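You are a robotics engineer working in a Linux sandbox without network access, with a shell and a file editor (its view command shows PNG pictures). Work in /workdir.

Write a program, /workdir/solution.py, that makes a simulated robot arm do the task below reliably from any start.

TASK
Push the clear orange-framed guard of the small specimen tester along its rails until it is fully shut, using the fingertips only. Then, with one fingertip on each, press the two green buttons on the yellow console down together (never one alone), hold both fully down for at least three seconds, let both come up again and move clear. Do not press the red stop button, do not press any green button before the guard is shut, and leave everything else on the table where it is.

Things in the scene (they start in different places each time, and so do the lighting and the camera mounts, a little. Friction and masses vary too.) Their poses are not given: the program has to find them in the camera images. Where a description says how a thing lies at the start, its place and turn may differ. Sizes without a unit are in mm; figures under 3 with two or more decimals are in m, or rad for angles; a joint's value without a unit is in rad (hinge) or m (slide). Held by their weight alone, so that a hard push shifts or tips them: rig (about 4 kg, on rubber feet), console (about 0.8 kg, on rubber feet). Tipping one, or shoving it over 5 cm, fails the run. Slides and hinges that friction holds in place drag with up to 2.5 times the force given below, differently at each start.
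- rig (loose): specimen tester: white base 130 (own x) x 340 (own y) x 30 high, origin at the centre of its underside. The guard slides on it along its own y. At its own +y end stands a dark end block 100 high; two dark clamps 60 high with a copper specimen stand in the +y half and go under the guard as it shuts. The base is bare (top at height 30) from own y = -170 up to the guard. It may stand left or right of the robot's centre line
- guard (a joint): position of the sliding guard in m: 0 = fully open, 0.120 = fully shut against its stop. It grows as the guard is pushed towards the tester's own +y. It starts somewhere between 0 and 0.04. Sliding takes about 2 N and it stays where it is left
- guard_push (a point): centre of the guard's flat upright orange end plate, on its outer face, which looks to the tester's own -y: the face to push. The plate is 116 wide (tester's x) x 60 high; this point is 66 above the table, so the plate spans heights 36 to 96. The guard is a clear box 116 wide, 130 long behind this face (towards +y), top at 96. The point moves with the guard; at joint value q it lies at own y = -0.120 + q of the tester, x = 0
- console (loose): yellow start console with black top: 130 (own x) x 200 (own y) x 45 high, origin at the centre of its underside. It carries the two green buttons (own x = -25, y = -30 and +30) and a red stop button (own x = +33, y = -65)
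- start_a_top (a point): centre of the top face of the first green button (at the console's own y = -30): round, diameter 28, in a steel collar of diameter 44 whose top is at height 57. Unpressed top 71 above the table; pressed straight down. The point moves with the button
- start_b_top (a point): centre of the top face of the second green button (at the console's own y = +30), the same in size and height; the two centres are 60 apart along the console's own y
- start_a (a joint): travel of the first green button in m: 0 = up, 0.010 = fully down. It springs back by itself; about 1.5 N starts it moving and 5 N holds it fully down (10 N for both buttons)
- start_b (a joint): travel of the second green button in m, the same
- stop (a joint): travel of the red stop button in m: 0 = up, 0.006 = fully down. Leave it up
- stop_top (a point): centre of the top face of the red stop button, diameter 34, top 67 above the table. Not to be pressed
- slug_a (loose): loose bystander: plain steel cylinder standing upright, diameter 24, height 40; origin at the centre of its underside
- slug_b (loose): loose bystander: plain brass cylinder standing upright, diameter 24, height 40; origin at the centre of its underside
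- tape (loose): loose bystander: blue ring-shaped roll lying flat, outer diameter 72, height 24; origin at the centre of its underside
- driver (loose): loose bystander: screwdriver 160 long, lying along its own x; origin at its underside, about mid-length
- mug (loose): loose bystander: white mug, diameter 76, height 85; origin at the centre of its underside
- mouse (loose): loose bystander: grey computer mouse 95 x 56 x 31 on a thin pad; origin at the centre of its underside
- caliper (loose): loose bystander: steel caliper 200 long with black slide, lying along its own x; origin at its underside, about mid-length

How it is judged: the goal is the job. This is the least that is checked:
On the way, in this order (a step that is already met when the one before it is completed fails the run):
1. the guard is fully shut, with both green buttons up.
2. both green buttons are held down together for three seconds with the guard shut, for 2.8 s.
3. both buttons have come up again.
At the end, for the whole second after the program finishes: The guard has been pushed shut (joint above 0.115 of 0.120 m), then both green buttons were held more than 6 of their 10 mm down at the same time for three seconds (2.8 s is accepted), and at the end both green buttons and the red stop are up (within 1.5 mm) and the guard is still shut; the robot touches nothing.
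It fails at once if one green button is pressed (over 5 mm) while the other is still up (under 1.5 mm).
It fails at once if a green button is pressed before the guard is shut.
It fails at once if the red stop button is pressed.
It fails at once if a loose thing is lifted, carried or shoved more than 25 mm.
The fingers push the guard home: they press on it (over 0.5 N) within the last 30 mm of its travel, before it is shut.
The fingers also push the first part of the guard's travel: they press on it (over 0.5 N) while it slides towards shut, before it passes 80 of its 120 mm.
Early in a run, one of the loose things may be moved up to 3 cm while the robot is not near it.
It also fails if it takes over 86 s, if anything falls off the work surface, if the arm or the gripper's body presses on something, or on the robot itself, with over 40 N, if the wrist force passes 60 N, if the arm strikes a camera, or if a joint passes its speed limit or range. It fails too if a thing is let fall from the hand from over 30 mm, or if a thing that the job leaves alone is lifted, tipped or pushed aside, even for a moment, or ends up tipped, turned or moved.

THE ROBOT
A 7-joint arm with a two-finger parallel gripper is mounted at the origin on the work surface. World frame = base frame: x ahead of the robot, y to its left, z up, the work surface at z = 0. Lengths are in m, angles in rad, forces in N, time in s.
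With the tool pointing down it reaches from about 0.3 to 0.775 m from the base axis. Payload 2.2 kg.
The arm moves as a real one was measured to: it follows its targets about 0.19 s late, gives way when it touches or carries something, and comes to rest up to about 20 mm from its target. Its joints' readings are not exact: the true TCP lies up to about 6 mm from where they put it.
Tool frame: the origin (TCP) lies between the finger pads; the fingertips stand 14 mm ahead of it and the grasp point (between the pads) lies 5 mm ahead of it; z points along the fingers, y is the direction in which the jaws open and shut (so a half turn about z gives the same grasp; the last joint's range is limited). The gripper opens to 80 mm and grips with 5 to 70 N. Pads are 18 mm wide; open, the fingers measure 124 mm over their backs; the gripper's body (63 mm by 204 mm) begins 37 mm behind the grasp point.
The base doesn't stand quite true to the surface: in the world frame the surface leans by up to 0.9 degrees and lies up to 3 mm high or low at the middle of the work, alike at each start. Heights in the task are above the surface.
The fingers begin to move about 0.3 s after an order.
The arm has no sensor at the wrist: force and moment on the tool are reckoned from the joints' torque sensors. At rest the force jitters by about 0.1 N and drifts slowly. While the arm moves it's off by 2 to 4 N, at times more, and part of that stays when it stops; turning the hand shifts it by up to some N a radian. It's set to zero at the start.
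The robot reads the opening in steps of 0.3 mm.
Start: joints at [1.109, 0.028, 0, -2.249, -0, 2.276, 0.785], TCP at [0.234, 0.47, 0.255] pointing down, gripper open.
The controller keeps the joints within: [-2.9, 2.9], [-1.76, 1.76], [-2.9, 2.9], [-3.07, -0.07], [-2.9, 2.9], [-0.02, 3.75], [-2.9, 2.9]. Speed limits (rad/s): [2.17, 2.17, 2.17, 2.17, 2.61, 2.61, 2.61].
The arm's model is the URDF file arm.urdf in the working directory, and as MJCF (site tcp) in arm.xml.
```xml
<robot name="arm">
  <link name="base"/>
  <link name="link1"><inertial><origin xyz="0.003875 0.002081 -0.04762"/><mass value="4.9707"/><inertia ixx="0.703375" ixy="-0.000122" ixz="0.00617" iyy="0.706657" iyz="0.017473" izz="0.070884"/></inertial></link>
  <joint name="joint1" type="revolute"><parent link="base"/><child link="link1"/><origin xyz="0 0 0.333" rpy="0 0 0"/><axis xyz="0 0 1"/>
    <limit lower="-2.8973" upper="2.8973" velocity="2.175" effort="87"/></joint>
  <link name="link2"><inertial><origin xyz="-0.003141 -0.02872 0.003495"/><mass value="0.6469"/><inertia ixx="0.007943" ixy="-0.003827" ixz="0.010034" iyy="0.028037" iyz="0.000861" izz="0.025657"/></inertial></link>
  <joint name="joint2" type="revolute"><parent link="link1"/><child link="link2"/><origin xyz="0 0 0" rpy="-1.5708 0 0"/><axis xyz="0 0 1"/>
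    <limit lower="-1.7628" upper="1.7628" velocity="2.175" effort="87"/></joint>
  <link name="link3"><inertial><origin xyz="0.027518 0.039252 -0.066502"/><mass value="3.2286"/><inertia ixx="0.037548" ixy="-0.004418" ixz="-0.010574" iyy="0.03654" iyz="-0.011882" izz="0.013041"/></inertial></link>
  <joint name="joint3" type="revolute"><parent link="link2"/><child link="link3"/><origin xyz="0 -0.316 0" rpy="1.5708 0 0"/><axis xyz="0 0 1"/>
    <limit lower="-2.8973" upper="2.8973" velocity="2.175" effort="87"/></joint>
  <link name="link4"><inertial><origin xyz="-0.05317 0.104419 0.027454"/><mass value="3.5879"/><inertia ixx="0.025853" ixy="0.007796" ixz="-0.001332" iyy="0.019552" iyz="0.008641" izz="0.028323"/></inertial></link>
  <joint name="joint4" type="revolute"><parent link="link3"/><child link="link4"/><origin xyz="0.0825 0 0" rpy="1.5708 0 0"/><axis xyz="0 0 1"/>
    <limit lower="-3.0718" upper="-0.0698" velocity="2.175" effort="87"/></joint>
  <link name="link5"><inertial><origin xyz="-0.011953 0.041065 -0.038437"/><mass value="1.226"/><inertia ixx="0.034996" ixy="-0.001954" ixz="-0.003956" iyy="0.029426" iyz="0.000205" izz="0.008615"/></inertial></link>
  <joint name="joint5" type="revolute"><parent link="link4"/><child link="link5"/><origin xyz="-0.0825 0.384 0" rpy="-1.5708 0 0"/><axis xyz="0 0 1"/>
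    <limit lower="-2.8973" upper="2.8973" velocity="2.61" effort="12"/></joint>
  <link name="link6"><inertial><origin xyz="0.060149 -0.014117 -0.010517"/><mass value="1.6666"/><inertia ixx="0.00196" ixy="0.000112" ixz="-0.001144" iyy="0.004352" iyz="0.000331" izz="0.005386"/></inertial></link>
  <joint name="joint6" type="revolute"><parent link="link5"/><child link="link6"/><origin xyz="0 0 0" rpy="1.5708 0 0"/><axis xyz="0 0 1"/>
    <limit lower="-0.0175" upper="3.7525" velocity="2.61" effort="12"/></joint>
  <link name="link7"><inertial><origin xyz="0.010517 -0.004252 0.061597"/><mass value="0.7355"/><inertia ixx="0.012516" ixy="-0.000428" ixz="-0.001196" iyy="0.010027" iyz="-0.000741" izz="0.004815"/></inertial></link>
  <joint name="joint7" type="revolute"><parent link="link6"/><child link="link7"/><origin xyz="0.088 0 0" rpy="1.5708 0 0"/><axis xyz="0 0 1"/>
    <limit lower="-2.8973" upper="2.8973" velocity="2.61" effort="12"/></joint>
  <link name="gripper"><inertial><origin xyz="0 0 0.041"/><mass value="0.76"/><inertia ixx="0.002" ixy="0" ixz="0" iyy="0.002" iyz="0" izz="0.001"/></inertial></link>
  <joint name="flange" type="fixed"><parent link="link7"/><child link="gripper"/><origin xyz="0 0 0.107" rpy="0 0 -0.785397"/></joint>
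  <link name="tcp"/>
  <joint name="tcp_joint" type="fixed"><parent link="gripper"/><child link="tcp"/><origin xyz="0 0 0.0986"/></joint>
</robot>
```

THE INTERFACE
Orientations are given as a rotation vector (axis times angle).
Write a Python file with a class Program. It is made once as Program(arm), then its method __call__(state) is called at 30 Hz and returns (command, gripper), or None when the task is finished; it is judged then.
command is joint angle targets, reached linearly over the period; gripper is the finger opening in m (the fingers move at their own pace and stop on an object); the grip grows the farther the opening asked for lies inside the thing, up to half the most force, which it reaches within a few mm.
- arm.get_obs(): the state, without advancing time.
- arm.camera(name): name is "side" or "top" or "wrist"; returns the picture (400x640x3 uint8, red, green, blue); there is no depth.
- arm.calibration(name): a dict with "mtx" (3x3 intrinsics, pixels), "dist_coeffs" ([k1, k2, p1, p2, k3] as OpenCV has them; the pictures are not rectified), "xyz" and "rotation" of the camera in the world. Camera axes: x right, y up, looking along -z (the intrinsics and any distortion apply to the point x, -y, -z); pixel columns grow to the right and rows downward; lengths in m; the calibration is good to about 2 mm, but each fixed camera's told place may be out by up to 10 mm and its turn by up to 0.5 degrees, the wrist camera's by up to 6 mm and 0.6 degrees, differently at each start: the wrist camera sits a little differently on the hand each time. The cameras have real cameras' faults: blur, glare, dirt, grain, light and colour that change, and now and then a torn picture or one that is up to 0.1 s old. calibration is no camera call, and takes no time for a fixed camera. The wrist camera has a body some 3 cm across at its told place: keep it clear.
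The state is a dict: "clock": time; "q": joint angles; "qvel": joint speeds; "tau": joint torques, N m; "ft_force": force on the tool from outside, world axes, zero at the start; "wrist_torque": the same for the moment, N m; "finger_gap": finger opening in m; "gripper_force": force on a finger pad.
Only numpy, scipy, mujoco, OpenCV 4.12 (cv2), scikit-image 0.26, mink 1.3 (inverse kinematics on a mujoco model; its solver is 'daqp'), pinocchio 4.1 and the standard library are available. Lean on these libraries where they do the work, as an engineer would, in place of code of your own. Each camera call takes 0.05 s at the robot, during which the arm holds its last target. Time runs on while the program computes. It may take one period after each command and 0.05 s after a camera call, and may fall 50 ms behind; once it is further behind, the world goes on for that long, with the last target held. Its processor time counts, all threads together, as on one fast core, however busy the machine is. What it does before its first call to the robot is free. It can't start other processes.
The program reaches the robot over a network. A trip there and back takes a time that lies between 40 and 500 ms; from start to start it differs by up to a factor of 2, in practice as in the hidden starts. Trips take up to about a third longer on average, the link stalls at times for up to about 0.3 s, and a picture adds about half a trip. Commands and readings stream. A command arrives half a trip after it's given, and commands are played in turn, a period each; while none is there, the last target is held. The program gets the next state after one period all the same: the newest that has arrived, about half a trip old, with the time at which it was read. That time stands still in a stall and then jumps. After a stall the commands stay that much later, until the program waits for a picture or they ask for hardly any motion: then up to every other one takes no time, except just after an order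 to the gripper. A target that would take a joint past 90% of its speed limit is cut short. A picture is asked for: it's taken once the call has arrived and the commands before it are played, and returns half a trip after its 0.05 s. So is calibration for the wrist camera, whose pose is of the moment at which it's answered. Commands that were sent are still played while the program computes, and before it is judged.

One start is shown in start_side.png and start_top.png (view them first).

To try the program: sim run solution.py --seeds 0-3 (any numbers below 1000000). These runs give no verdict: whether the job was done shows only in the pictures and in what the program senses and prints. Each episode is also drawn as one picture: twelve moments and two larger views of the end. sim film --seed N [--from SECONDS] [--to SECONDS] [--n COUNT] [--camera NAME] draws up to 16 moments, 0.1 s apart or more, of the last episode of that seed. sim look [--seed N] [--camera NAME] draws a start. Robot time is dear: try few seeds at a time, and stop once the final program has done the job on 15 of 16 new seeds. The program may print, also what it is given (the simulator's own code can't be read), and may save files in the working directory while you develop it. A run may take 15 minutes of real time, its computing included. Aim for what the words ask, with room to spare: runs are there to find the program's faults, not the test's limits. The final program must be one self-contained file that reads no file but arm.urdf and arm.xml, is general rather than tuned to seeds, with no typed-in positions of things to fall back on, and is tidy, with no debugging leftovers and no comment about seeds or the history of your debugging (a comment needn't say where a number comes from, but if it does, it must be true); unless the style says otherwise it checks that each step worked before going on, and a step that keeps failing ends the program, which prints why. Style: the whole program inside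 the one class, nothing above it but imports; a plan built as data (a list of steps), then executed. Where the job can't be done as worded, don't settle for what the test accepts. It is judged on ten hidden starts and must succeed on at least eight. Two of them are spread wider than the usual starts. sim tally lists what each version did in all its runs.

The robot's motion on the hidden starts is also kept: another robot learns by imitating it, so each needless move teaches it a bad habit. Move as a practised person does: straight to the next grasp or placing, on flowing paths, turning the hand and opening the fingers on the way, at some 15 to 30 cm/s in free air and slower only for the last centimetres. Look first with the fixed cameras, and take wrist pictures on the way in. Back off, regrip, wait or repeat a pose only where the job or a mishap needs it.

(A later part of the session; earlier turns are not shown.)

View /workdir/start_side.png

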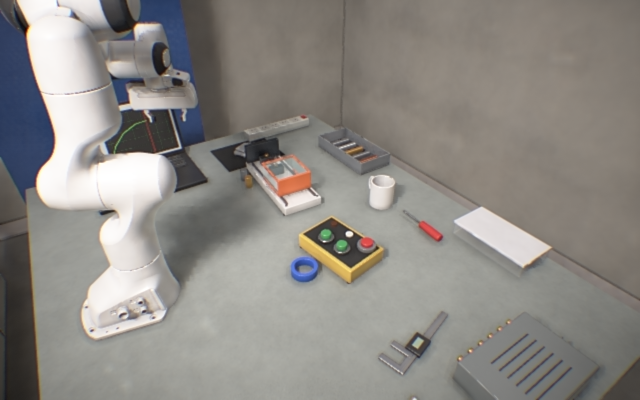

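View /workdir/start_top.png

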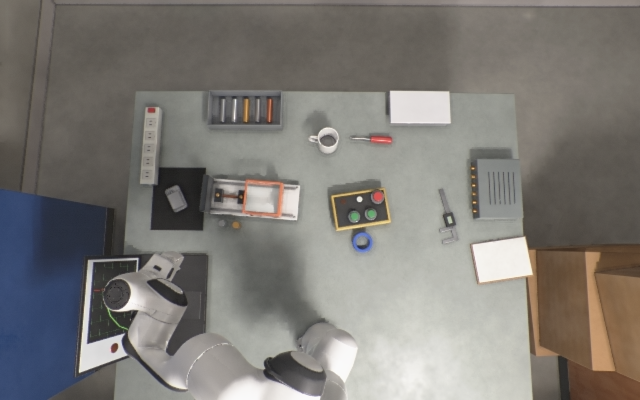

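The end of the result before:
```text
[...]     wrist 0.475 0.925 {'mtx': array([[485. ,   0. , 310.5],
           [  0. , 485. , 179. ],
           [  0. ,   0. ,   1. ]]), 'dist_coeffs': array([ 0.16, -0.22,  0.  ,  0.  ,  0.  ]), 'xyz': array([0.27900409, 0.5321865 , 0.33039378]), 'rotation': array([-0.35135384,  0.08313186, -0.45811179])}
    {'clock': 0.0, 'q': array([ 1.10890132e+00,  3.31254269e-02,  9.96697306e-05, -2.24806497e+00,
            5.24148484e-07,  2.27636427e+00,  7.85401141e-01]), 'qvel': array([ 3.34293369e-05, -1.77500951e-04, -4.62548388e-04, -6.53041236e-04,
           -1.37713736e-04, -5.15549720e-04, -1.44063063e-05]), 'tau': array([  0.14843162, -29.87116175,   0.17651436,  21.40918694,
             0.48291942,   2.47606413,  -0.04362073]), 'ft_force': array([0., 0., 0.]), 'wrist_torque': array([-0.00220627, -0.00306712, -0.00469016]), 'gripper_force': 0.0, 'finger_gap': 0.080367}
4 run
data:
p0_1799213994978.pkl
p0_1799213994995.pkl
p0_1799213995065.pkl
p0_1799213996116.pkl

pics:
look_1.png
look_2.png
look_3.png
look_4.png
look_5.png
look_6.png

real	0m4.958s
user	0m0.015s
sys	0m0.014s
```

```bash
cd /workdir; cat > t.py <<'E'
import pickle,glob,cv2,numpy as np,mujoco
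from scipy.spatial.transform import Rotation as R
m=mujoco.MjModel.from_xml_path('arm.xml');d=mujoco.MjData(m)
rows=[]
for f in sorted(glob.glob('data/p0*')):
    D=pickle.load(open(f,'rb'))
    d.qpos[:]=D['st']['q'];mujoco.mj_kinematics(m,d)
    Rt=d.site_xmat[0].reshape(3,3);p=d.site_xpos[0]
    c=D['wrist'][1]
    print(p,Rt.round(3),Rt.T@(c['xyz']-p),(Rt.T@R.from_rotvec(c['rotation']).as_matrix()).round(4))
    rows.append(np.hstack([D[k][0][...,::-1] for k in('top','side','wrist')]))
cv2.imwrite('m.png',np.vstack(rows))
E
python t.py; ls run
```

View /workdir/m.png

```text
[0.23384269 0.46986708 0.25219675] [[ 0.446  0.895 -0.002]
 [ 0.895 -0.446 -0.004]
 [-0.005 -0.    -1.   ]] [ 0.07553544  0.0126629  -0.07856263] [[-1.300e-03  9.383e-01  3.457e-01]
 [ 1.000e+00  1.200e-03  7.000e-04]
 [ 3.000e-04  3.458e-01 -9.383e-01]]
[0.23384142 0.46986846 0.2521969 ] [[ 0.446  0.895 -0.002]
 [ 0.895 -0.446 -0.004]
 [-0.005 -0.    -1.   ]] [ 0.07553182  0.01266364 -0.07856843] [[-1.400e-03  9.383e-01  3.458e-01]
 [ 1.000e+00  1.200e-03  7.000e-04]
 [ 3.000e-04  3.458e-01 -9.383e-01]]
[0.23384276 0.46986651 0.25219593] [[ 0.446  0.895 -0.002]
 [ 0.895 -0.446 -0.004]
 [-0.005 -0.    -1.   ]] [ 0.07553795  0.01266444 -0.07856501] [[-1.400e-03  9.383e-01  3.457e-01]
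 [ 1.000e+00  1.200e-03  7.000e-04]
 [ 3.000e-04  3.457e-01 -9.383e-01]]
[0.23384233 0.46986654 0.25219743] [[ 0.446  0.895 -0.002]
 [ 0.895 -0.446 -0.004]
 [-0.005 -0.    -1.   ]] [ 0.07553755  0.01266447 -0.07855854] [[-1.300e-03  9.383e-01  3.457e-01]
 [ 1.000e+00  1.200e-03  7.000e-04]
 [ 3.000e-04  3.457e-01 -9.383e-01]]
ls: cannot access 'run': No such file or directory
```

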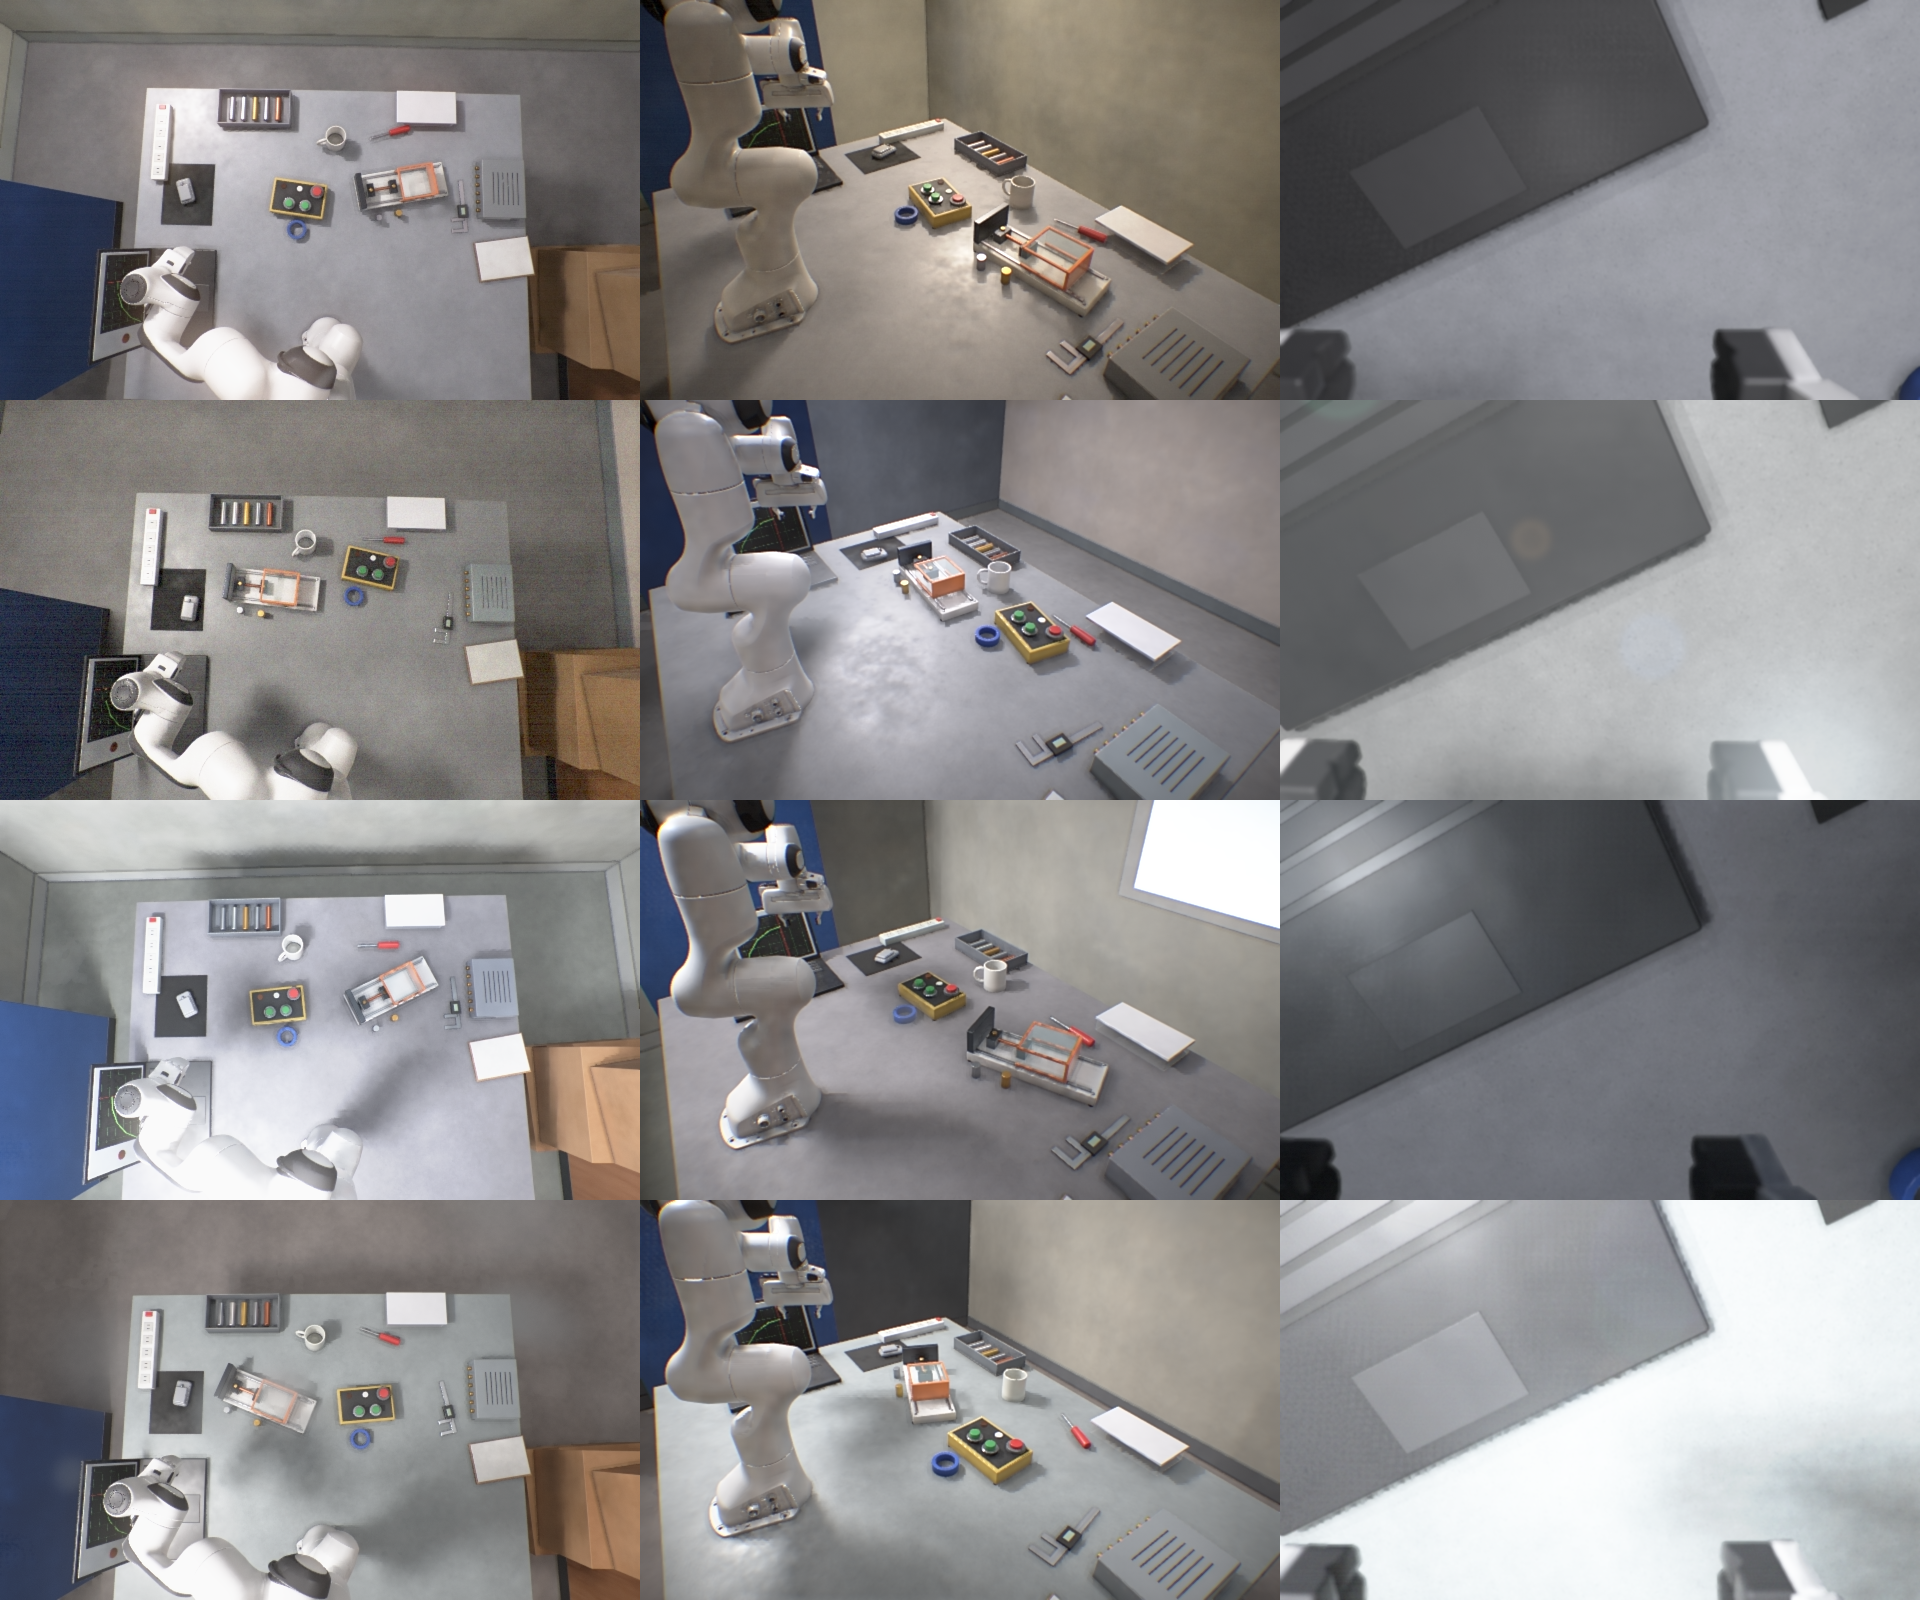

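```bash
cd /workdir; cat > t.py <<'E'
import pickle,glob,cv2,numpy as np
from scipy.spatial.transform import Rotation as R
def proj(c,P):
    Rc=R.from_rotvec(c['rotation']).as_matrix()@np.diag([1,-1,-1.])
    p=(P-c['xyz'])@Rc
    return cv2.projectPoints(p.reshape(-1,1,3),np.zeros(3),np.zeros(3),c['mtx'],c['dist_coeffs'])[0].reshape(P.shape[:-1]+(2,))
rows=[]
for f in sorted(glob.glob('data/p0*')):
    D=pickle.load(open(f,'rb'))
    x,y=np.meshgrid(np.arange(.72,.36,-.001),np.arange(.45,-.55,-.001),indexing='ij')
    r=[]
    for k in ('top','side'):
        im,c=D[k]
        uv=proj(c,np.dstack([x,y,0*x+.07])).astype('f4')
        r.append(cv2.remap(im,uv,None,cv2.INTER_CUBIC)[...,::-1])
    rows.append(np.hstack(r))
cv2.imwrite('m.png',np.vstack(rows))
E
python t.py
```

View /workdir/m.png

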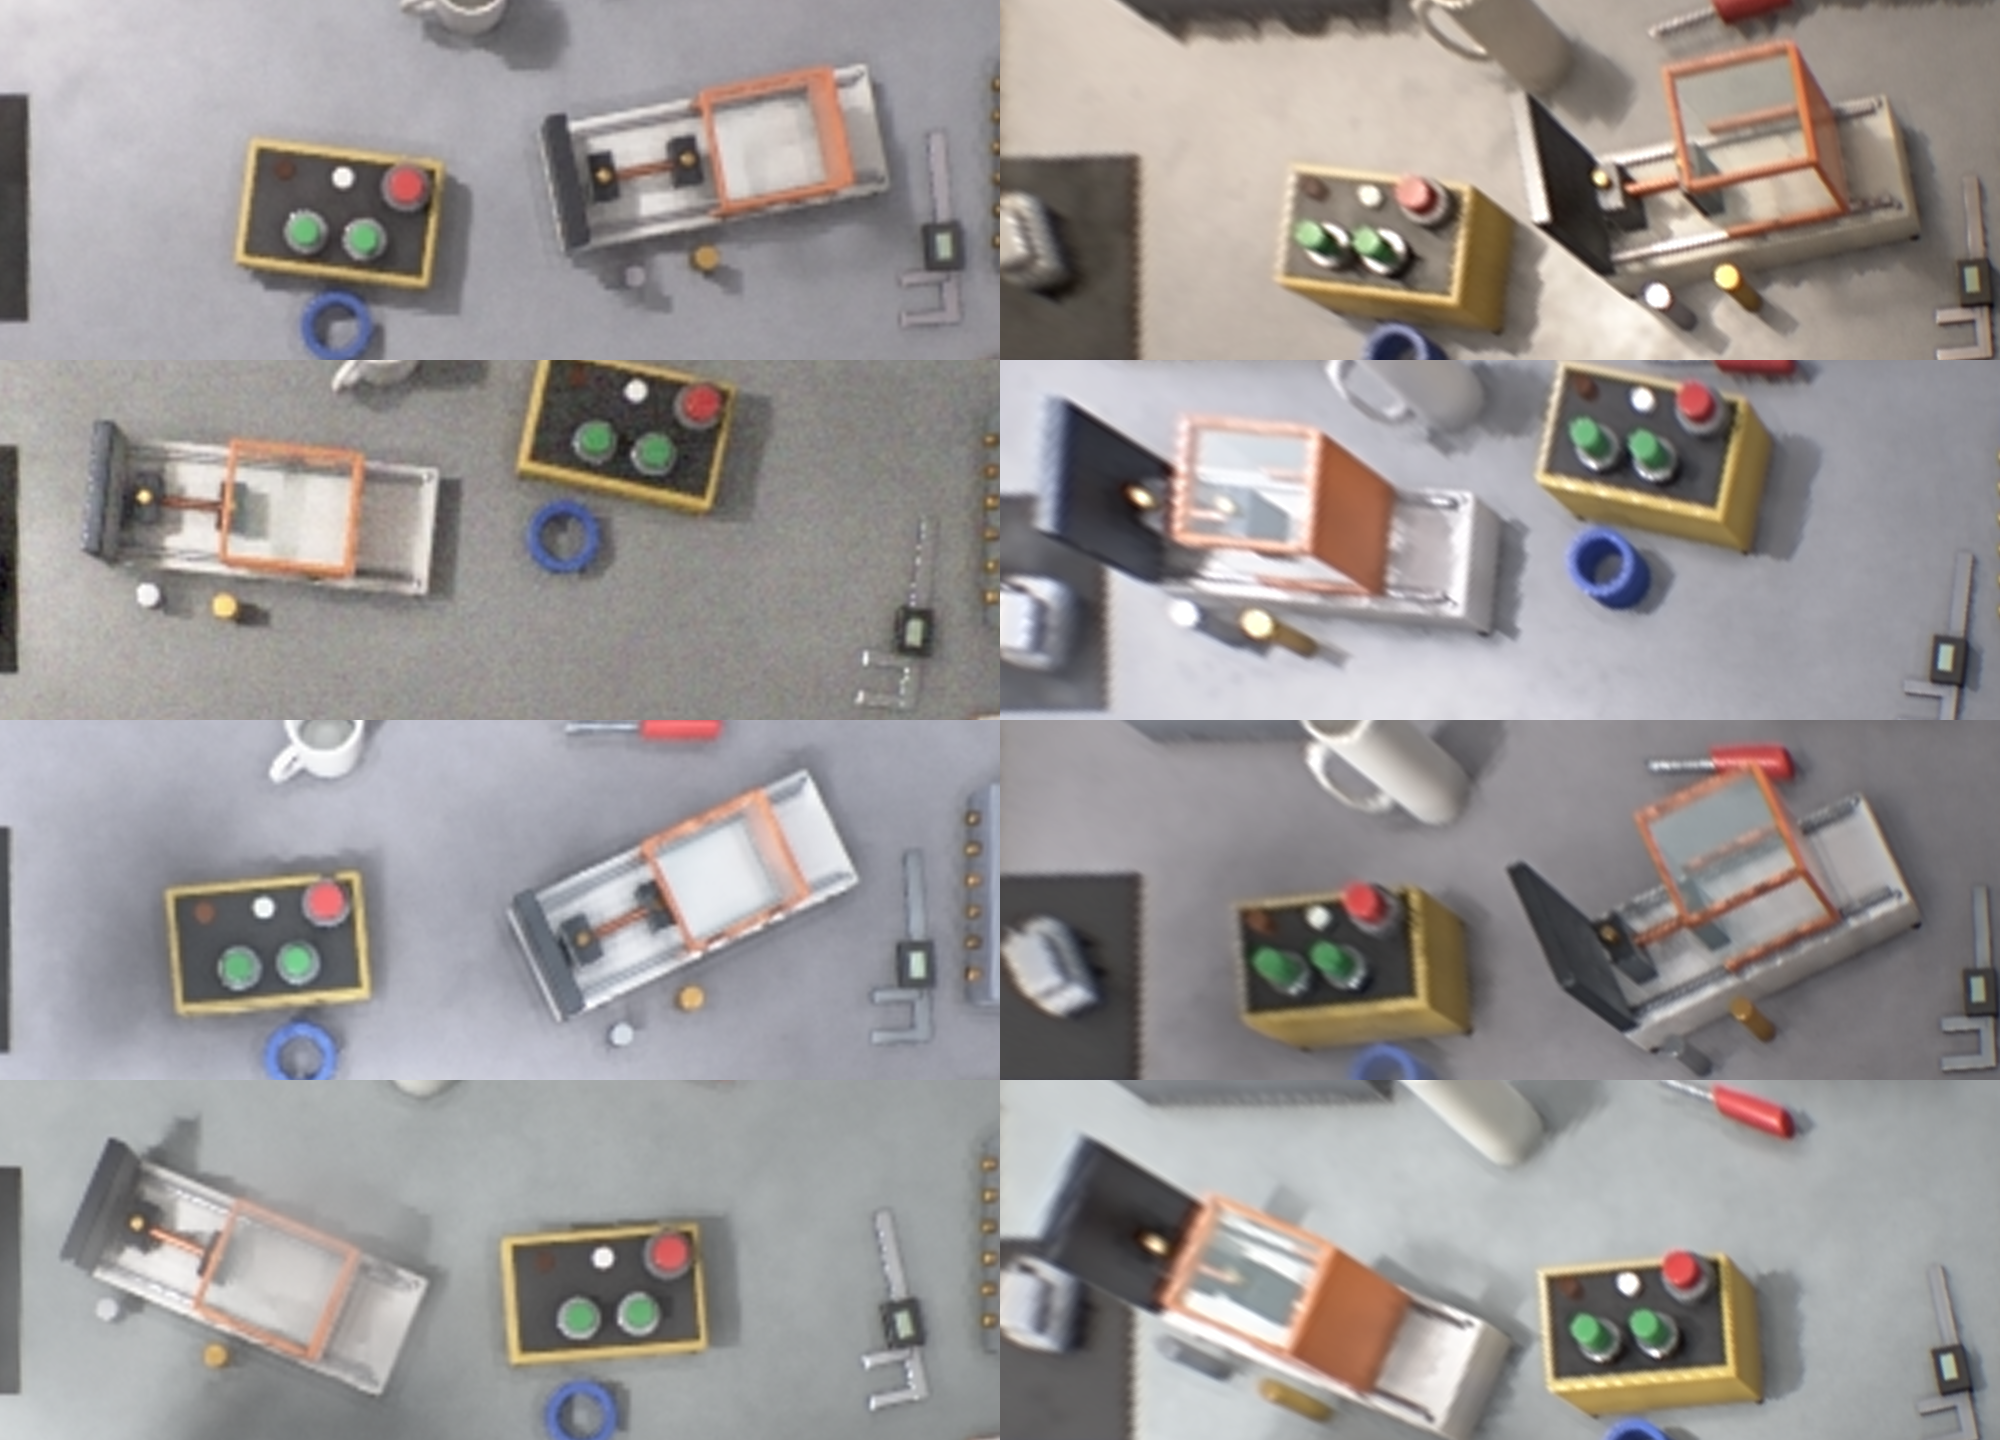

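```bash
cd /workdir; cat > base.py <<'E'
import cv2, mink, mujoco, numpy as np, pickle, time
from scipy.spatial.transform import Rotation
from scipy.interpolate import BPoly
class Program:
    DT=1/30
    def __init__(s, arm):
        s.arm=arm
        s.model=mujoco.MjModel.from_xml_path('arm.xml'); s.data=mujoco.MjData(s.model)
        s.cfg=mink.Configuration(s.model)
        s.task=mink.FrameTask('tcp','site',1.,1.); s.post=mink.PostureTask(s.model,cost=np.array([0,0,.02,0,0,0,0]))
        s.post.set_target(np.zeros(7))
        s.log=[]; s.pics=[]; s.gen=s.run(); s.gap=.08; s.tag=''
    def __call__(s,st):
        s.st=st
        q=next(s.gen,None)
        if q is None:
            pickle.dump((s.log,s.pics,s.info),open('data/p1_%.3f_%.3f.pkl'%tuple(s.info['g'][:2]),'wb')); return None
        s.log.append((st,q.copy(),s.pose.copy(),s.tag)); return q,s.gap
    def fk(s,q):
        s.data.qpos[:]=q; mujoco.mj_kinematics(s.model,s.data)
        R=s.data.site_xmat[0].reshape(3,3).copy(); return s.data.site_xpos[0].copy(),R
    def ik(s,p):
        R=Rotation.from_euler('ZYX',[p[3],-p[4],np.pi]).as_matrix()
        s.task.set_target(mink.SE3.from_rotation_and_translation(mink.SO3.from_matrix(R),p[:3]-.014*R[:,2]))
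        for _ in range(2):
            s.cfg.integrate_inplace(mink.solve_ik(s.cfg,[s.task,s.post],1.,'daqp',damping=1e-6),1.)
        s.pose=np.array(p); return s.cfg.q
    def move(s,pts,T):
        c=BPoly(np.array([s.pose]+pts)[:,None,:],[0,1])
        for u in np.linspace(0,1,int(T*30)+1)[1:]:
            yield s.ik(c(u**3*(10-15*u+6*u*u)))
    def hold(s,T):
        for _ in range(int(T*30)): yield s.cfg.q
    def pic(s,n):
        a=s.arm.get_obs(); im=s.arm.camera(n); b=s.arm.get_obs(); c=s.arm.calibration(n); s.pics.append((n,im,c,a,b)); return im,c
    def view(s,im,c,z):
        y,x=np.meshgrid(np.arange(-.6,.6,.004),np.arange(.25,.8,.004))
        Rc=Rotation.from_rotvec(c['rotation']).as_matrix()@np.diag([1,-1,-1.])
        p=(np.dstack([x,y,0*x+z])-c['xyz'])@Rc
        uv=cv2.projectPoints(p.reshape(-1,1,3),np.zeros(3),np.zeros(3),c['mtx'],c['dist_coeffs'])[0].reshape(x.shape+(2,))
        return cv2.remap(im,uv.astype('f4'),None,cv2.INTER_LINEAR).astype('f4')
    def match(s,f,fn,yaws):
        best=(-1,)
        y,x=np.meshgrid(np.arange(-25,26)*.004,np.arange(-25,26)*.004)
        for a in yaws:
            t=fn(np.cos(a)*x+np.sin(a)*y,-np.sin(a)*x+np.cos(a)*y).astype('f4')
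            _,v,_,l=cv2.minMaxLoc(cv2.matchTemplate(f,cv2.GaussianBlur(t,(0,0),.8),cv2.TM_CCOEFF))
            if v>best[0]: best=(v,.35+l[1]*.004,-.5+l[0]*.004,a)
        return np.array(best[1:])
    def run(s):
        im,c=s.pic('top'); s.pic('side'); s.pic('wrist')
        v=s.view(im,c,.096); f=np.clip(np.minimum(v[...,0]-v[...,1],3*(v[...,1]-v[...,2])),0,40)
        g=s.match(f,lambda x,y:(abs(np.maximum(abs(x)-.058,abs(y)-.065)+.004)<.004),np.radians(np.arange(-40,41,2)))
        v=s.view(im,c,.071); f=np.clip(v[...,1]-np.maximum(v[...,0],v[...,2]),0,60)
        b=s.match(f,lambda x,y:np.hypot(x,abs(y)-.03)<.014,np.radians(np.arange(-60,61,2)))
        s.info={'g':g,'b':b}; print(g,b)
        q=s.st['q']; s.cfg.update(q); p,R=s.fk(q)
        s.pose=np.r_[p+.014*R[:,2],np.arctan2(R[1,0],R[0,0]),0]
        u=np.array([-np.sin(g[2]),np.cos(g[2])]); face=g[:2]-.065*u
        P=lambda d,z,t=.3:np.r_[face+d*u,z,g[2]+np.pi/2,t]
        s.gap=0.; s.tag='go'
        yield from s.move([P(-.03,.2)],3.)
        yield from s.hold(1); s.pic('wrist')
        yield from s.move([P(-.035,.07)],1.3)
        yield from s.hold(1); s.pic('wrist')
        s.tag='push'
        yield from s.move([P(.05,.07)],1.3)
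        yield from s.hold(.5); s.tag='creep'
        d=.05
        while d<.17 and -s.st['ft_force'][:2]@u<13:
            d+=.02/30; yield s.ik(P(d,.07))
        s.tag='held'
        yield from s.hold(1); s.pic('wrist'); s.pic('side')
        s.tag='away'; s.gap=.05
        yield from s.move([P(d-.04,.08),P(d-.04,.2)],1.3); yield from s.hold(.5); s.pic('wrist')
        B=lambda z:np.r_[b[:2],z,b[2],0]
        yield from s.move([B(.17)],2.5); yield from s.hold(1); s.pic('wrist')
        yield from s.move([B(.12)],1); yield from s.hold(1); s.pic('wrist')
        yield from s.move([B(.09)],1); yield from s.hold(1); s.pic('wrist')
        z=.09; f0=s.st['ft_force'][2]; s.tag='press'
        while z>.02 and s.st['ft_force'][2]-f0<16:
            z-=.015/30; yield s.ik(B(z))
        s.tag='hold'
        yield from s.hold(2); s.pic('wrist'); s.pic('side'); s.tag='up'
        yield from s.move([B(.15)],1.3); yield from s.hold(.5)
E
time sim run base.py --seeds 0-2; ls data pics
```

```text
seed 0: ran (38.09 s, 0.07 s of it while the program computed)
  peaks (forces smoothed over 0.04 s; joint_speed as a share of its limit): {'wrist_N': 23.88, 'joint_speed': 0.41}
  printed:
    [ 0.518       0.172      -0.38397244] [ 0.486 -0.16   0.   ]
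seed 1: ran (36.35 s, 0.08 s of it while the program computed)
  peaks (forces smoothed over 0.04 s; joint_speed as a share of its limit): {'wrist_N': 22.95, 'joint_speed': 0.86}
  printed:
    [ 0.566      -0.268       0.45378561] [0.478      0.184      0.13962634]
seed 2: ran (35.17 s, 0.09 s of it while the program computed)
  peaks (forces smoothed over 0.04 s; joint_speed as a share of its limit): {'wrist_N': 20.13, 'joint_speed': 0.49}
  printed:
    [ 0.566       0.16       -0.10471976] [ 0.634     -0.176     -0.2443461]
seed 0 drawn, picture: /workdir/pics/film_7_0.png
seed 1 drawn, picture: /workdir/pics/film_7_1.png
seed 2 drawn, picture: /workdir/pics/film_7_2.png
3 run
data:
p0_1799213994978.pkl
p0_1799213994995.pkl
p0_1799213995065.pkl
p0_1799213996116.pkl
p1_0.518_0.172.pkl
p1_0.566_-0.268.pkl
p1_0.566_0.160.pkl

pics:
film_7_0.png
film_7_1.png
film_7_2.png
look_1.png
look_2.png
look_3.png
look_4.png
look_5.png
look_6.png

real	0m31.947s
user	0m0.030s
sys	0m0.008s
```

```bash
cd /workdir; python -c "import matplotlib; print(matplotlib.__version__)"; cat > t.py <<'E'
import pickle,glob,cv2,numpy as np
cols=[]
for f in sorted(glob.glob('data/p1*')):
    log,pics,info=pickle.load(open(f,'rb'))
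    w=[p[1][...,::-1] for p in pics[3:] if p[0]=='wrist']
    cols.append(np.vstack(w))
M=np.hstack(cols)
cv2.imwrite('m.png',M[:1600]);cv2.imwrite('m2.png',M[1600:])
E
python t.py
```

View /workdir/m.png

View /workdir/m2.png

View /workdir/pics/film_7_1.png

```text
Traceback (most recent call last):
  File "<string>", line 1, in <module>
    import matplotlib; print(matplotlib.__version__)
    ^^^^^^^^^^^^^^^^^
ModuleNotFoundError: No module named 'matplotlib'
```

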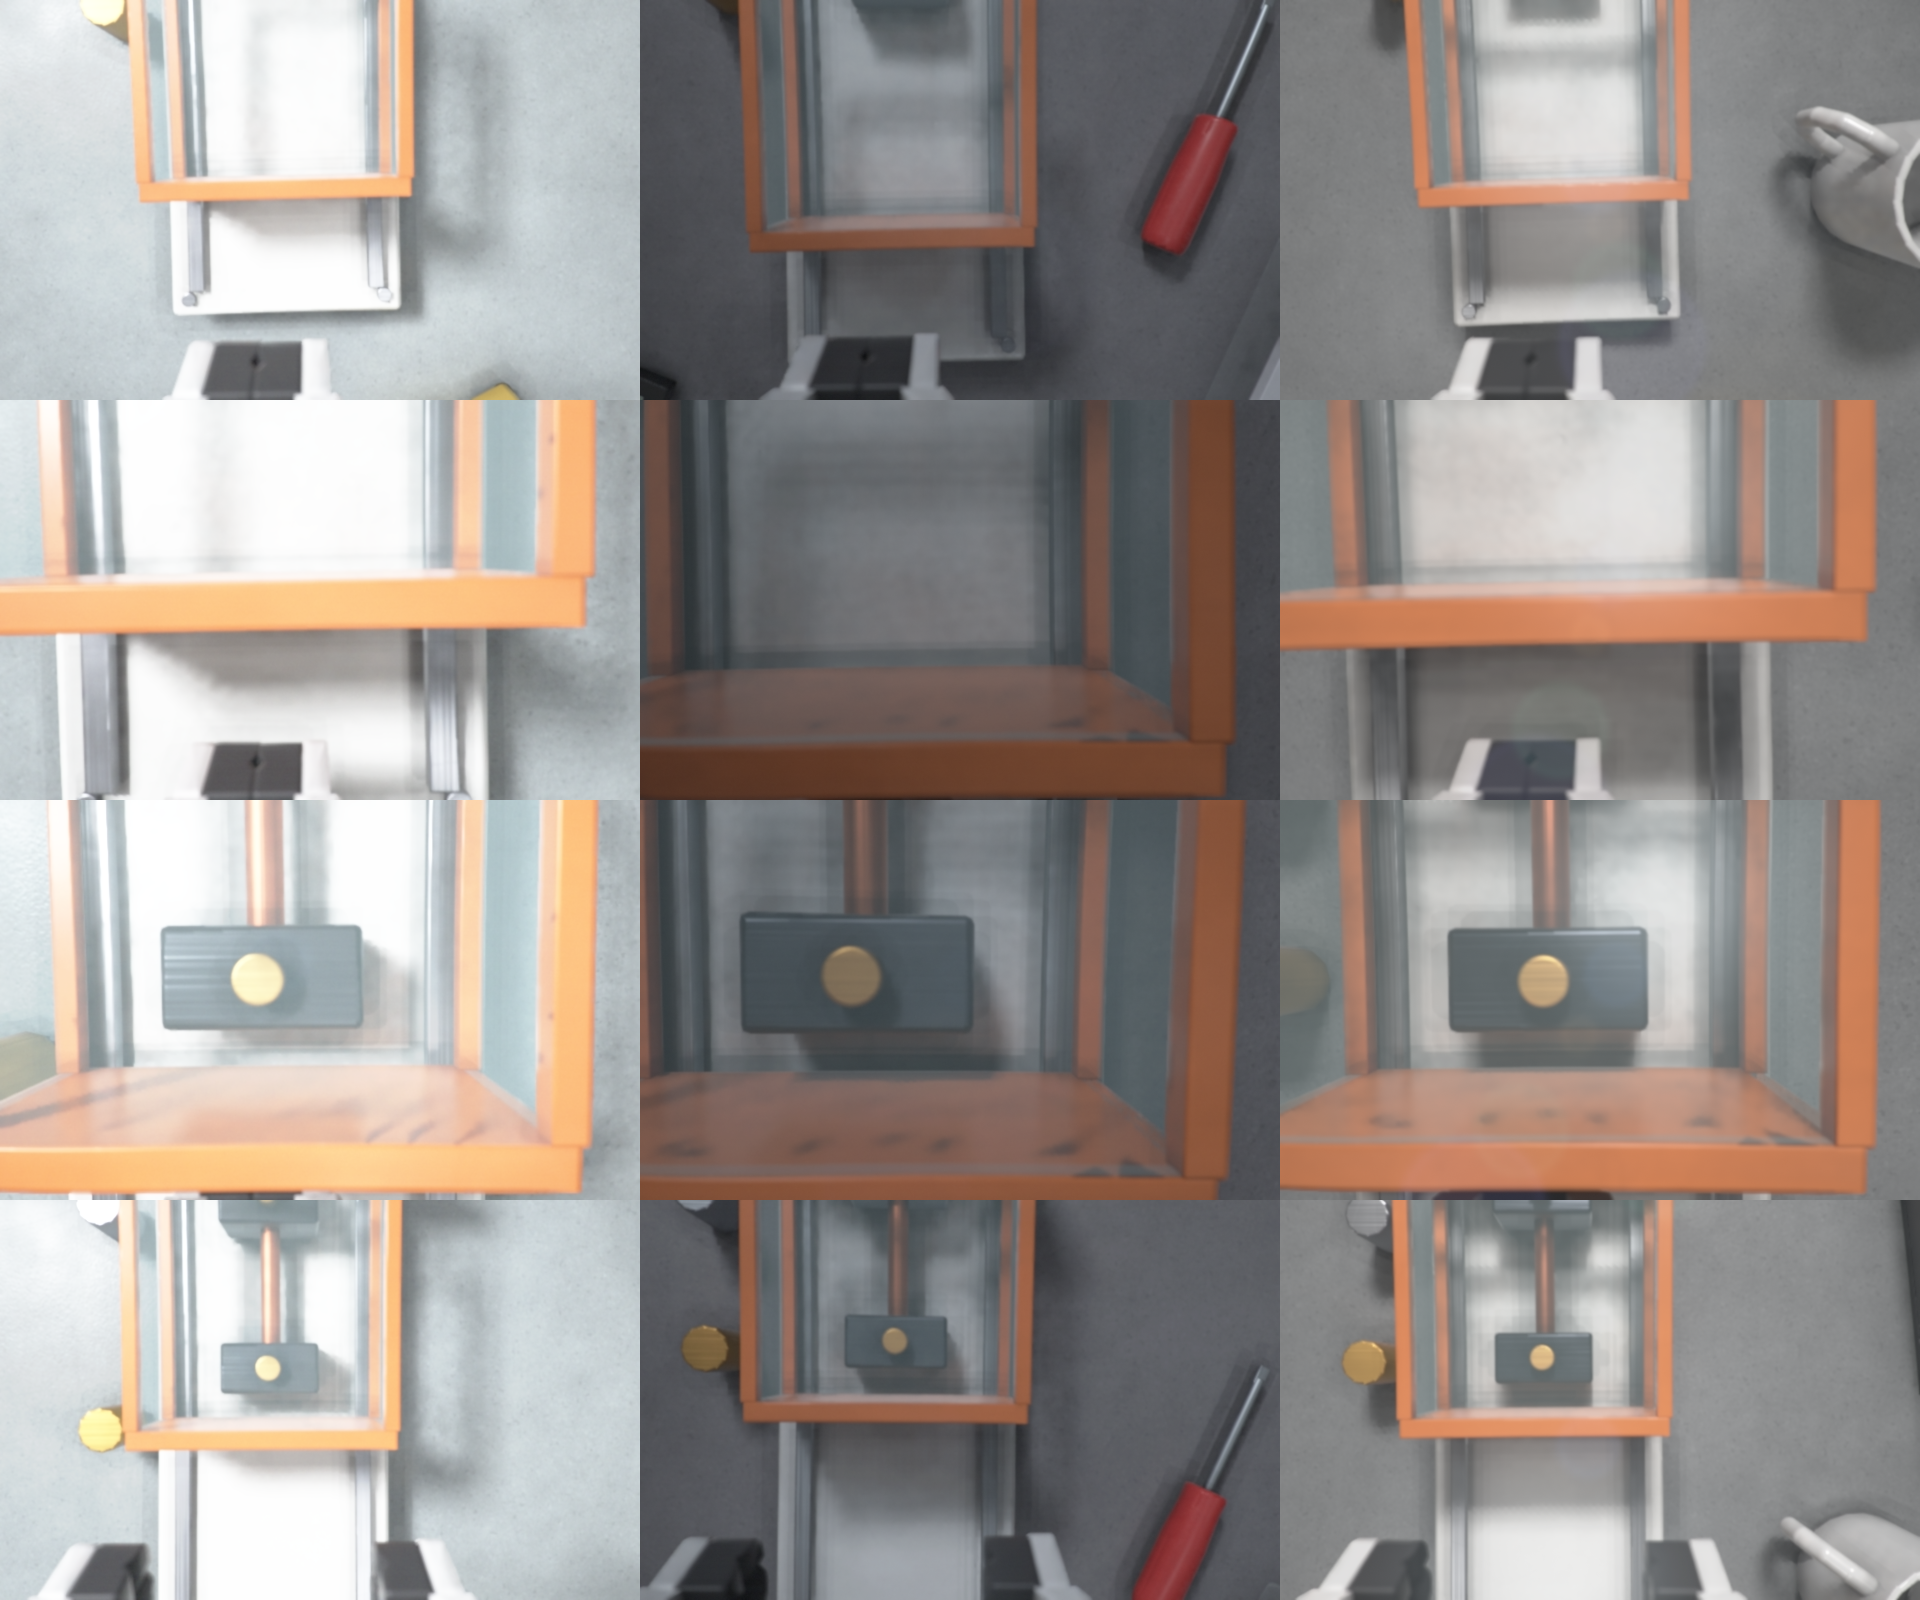

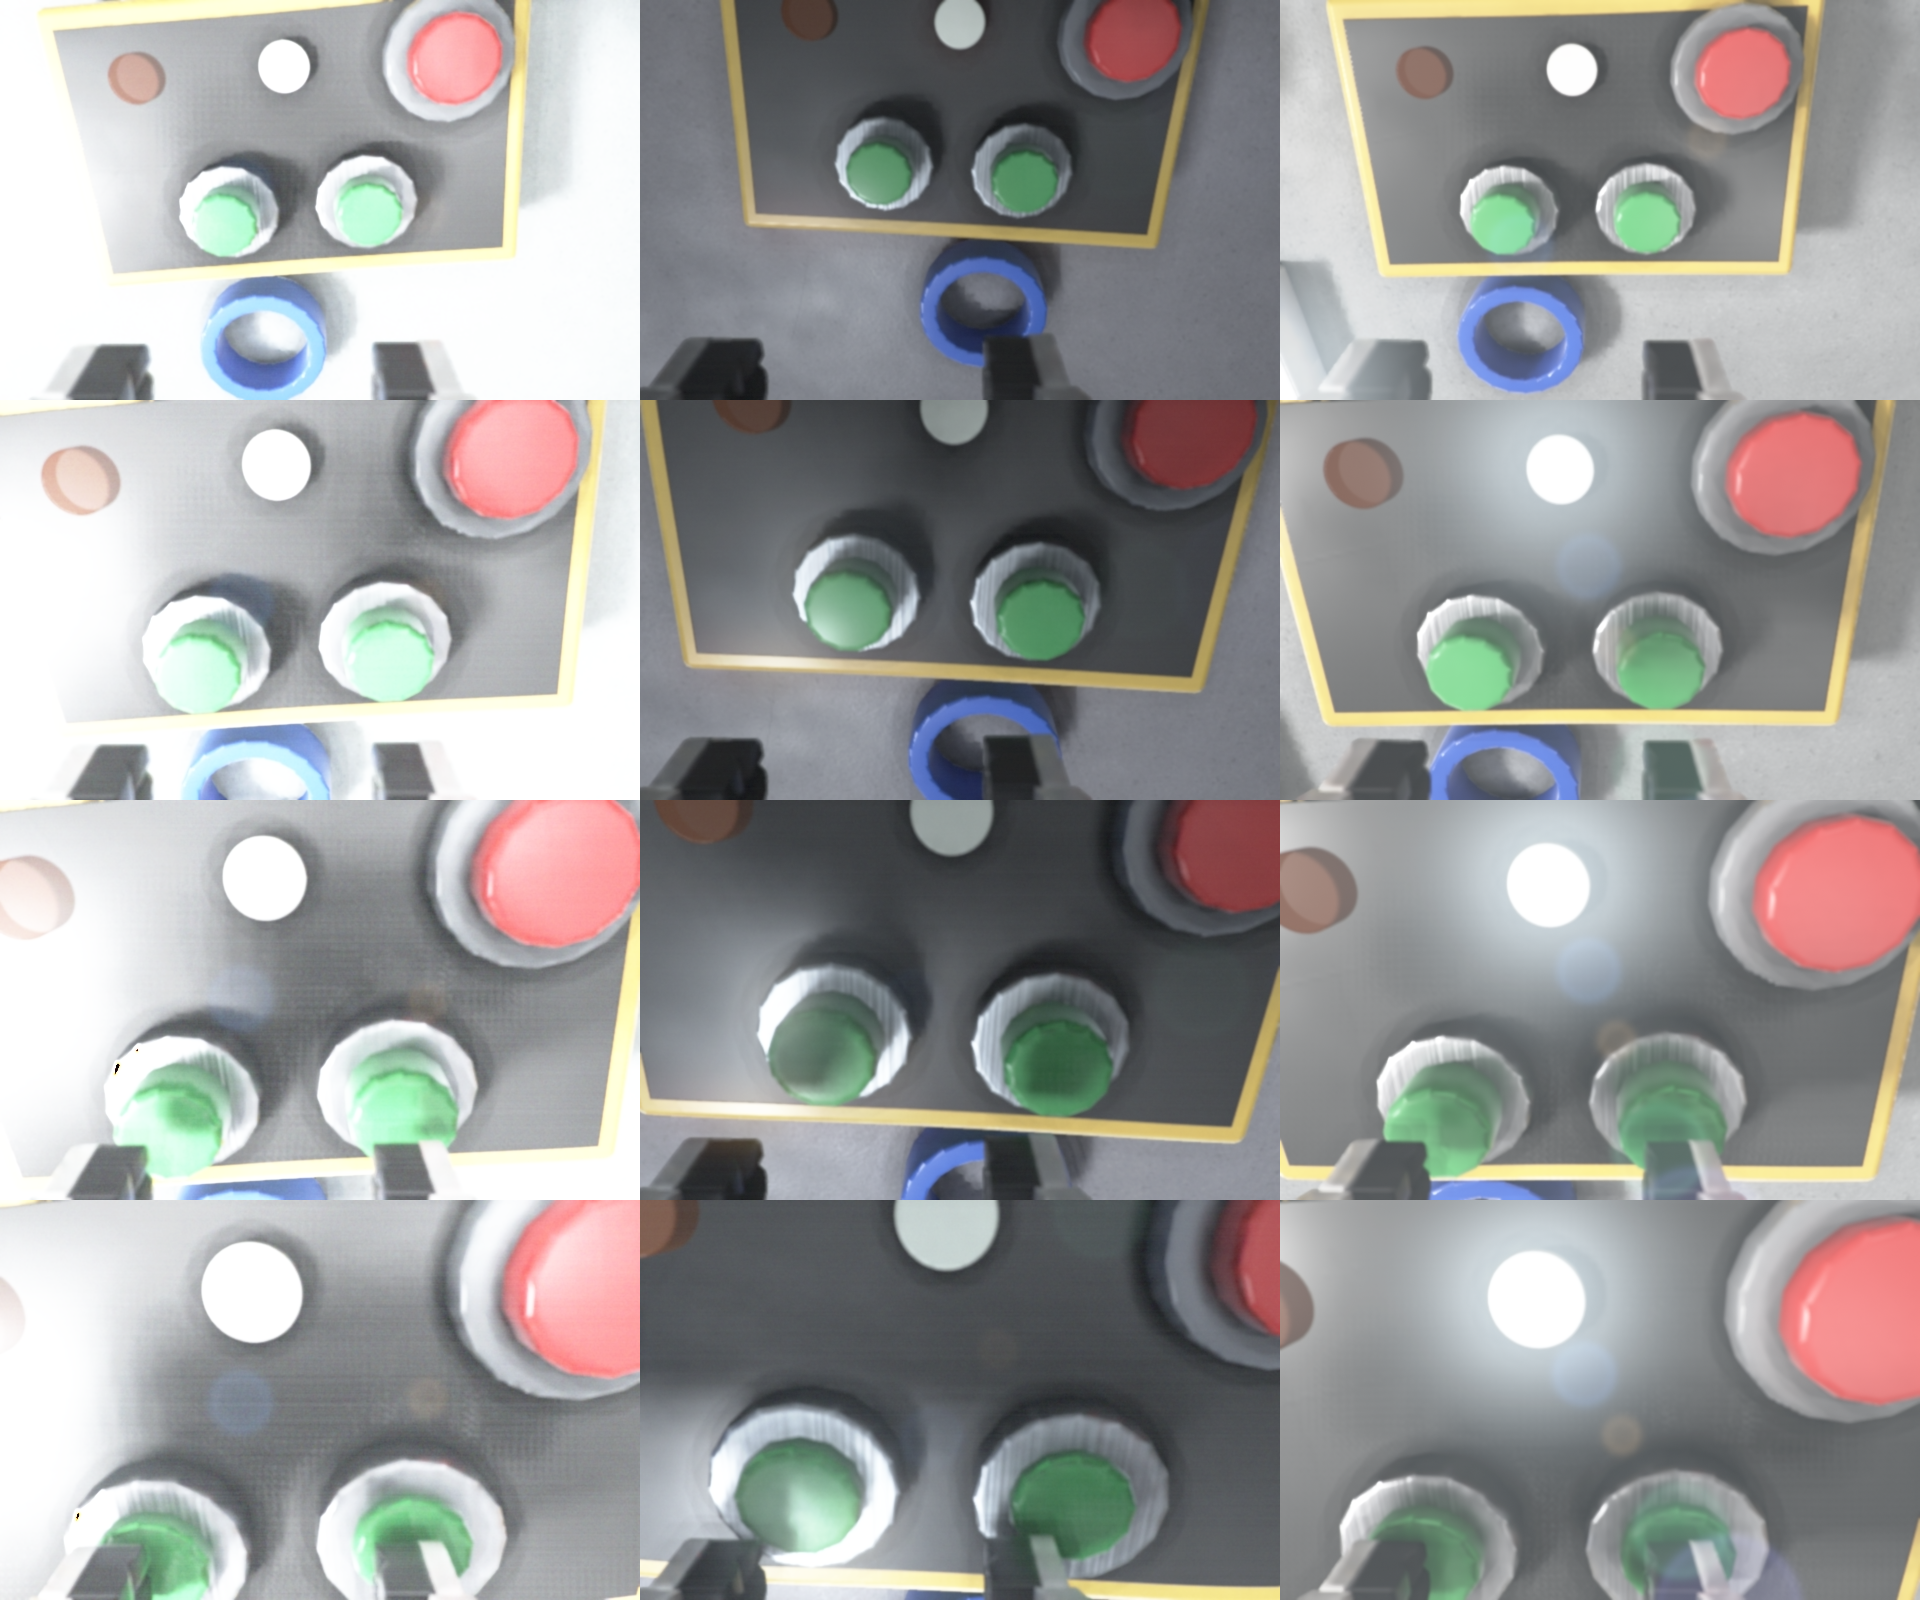

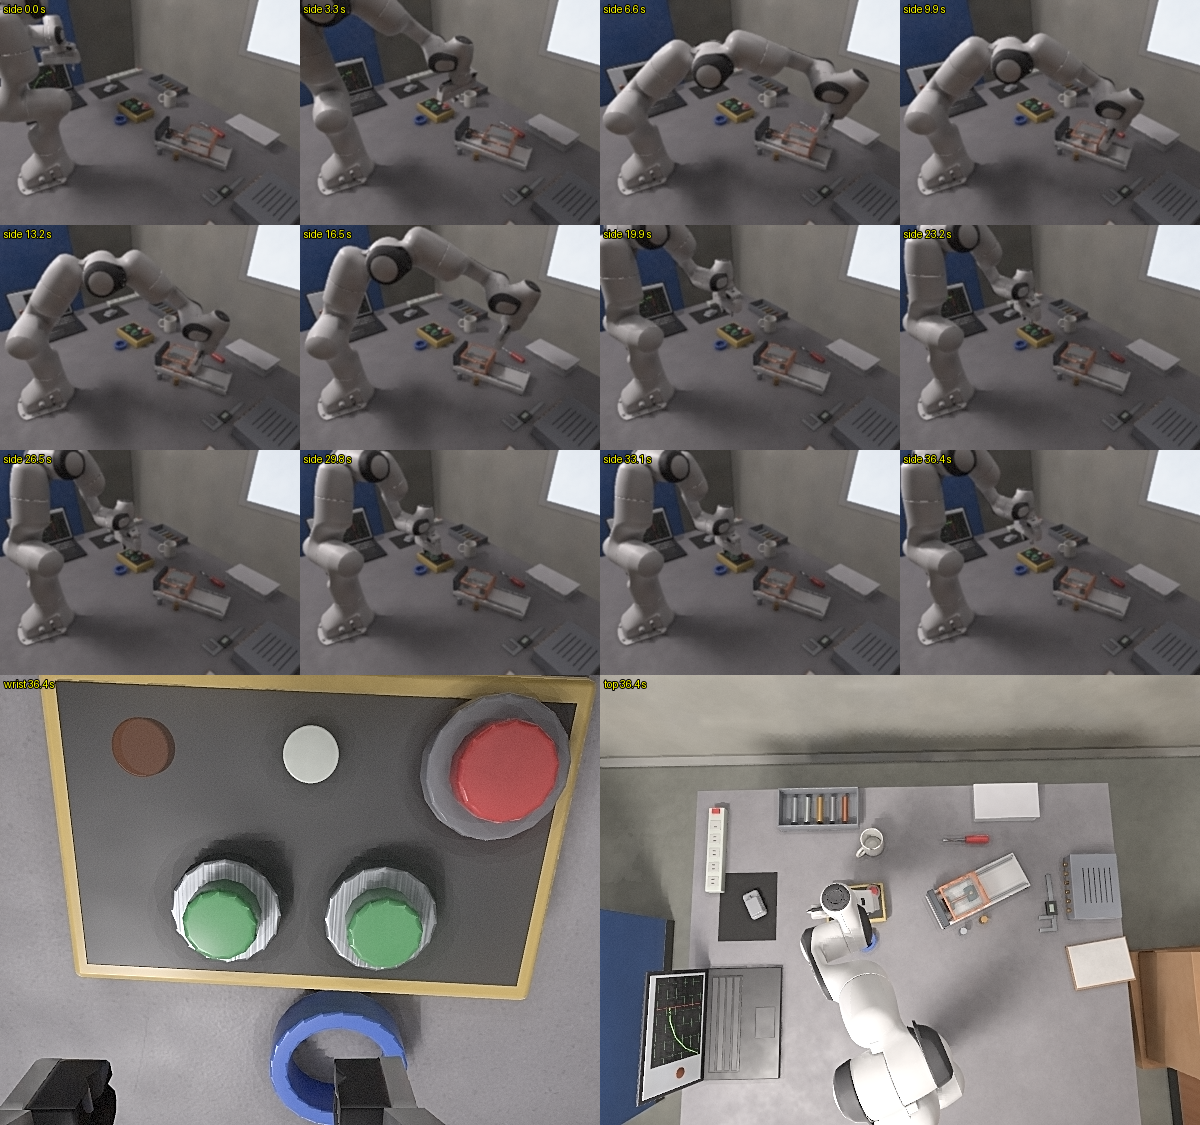

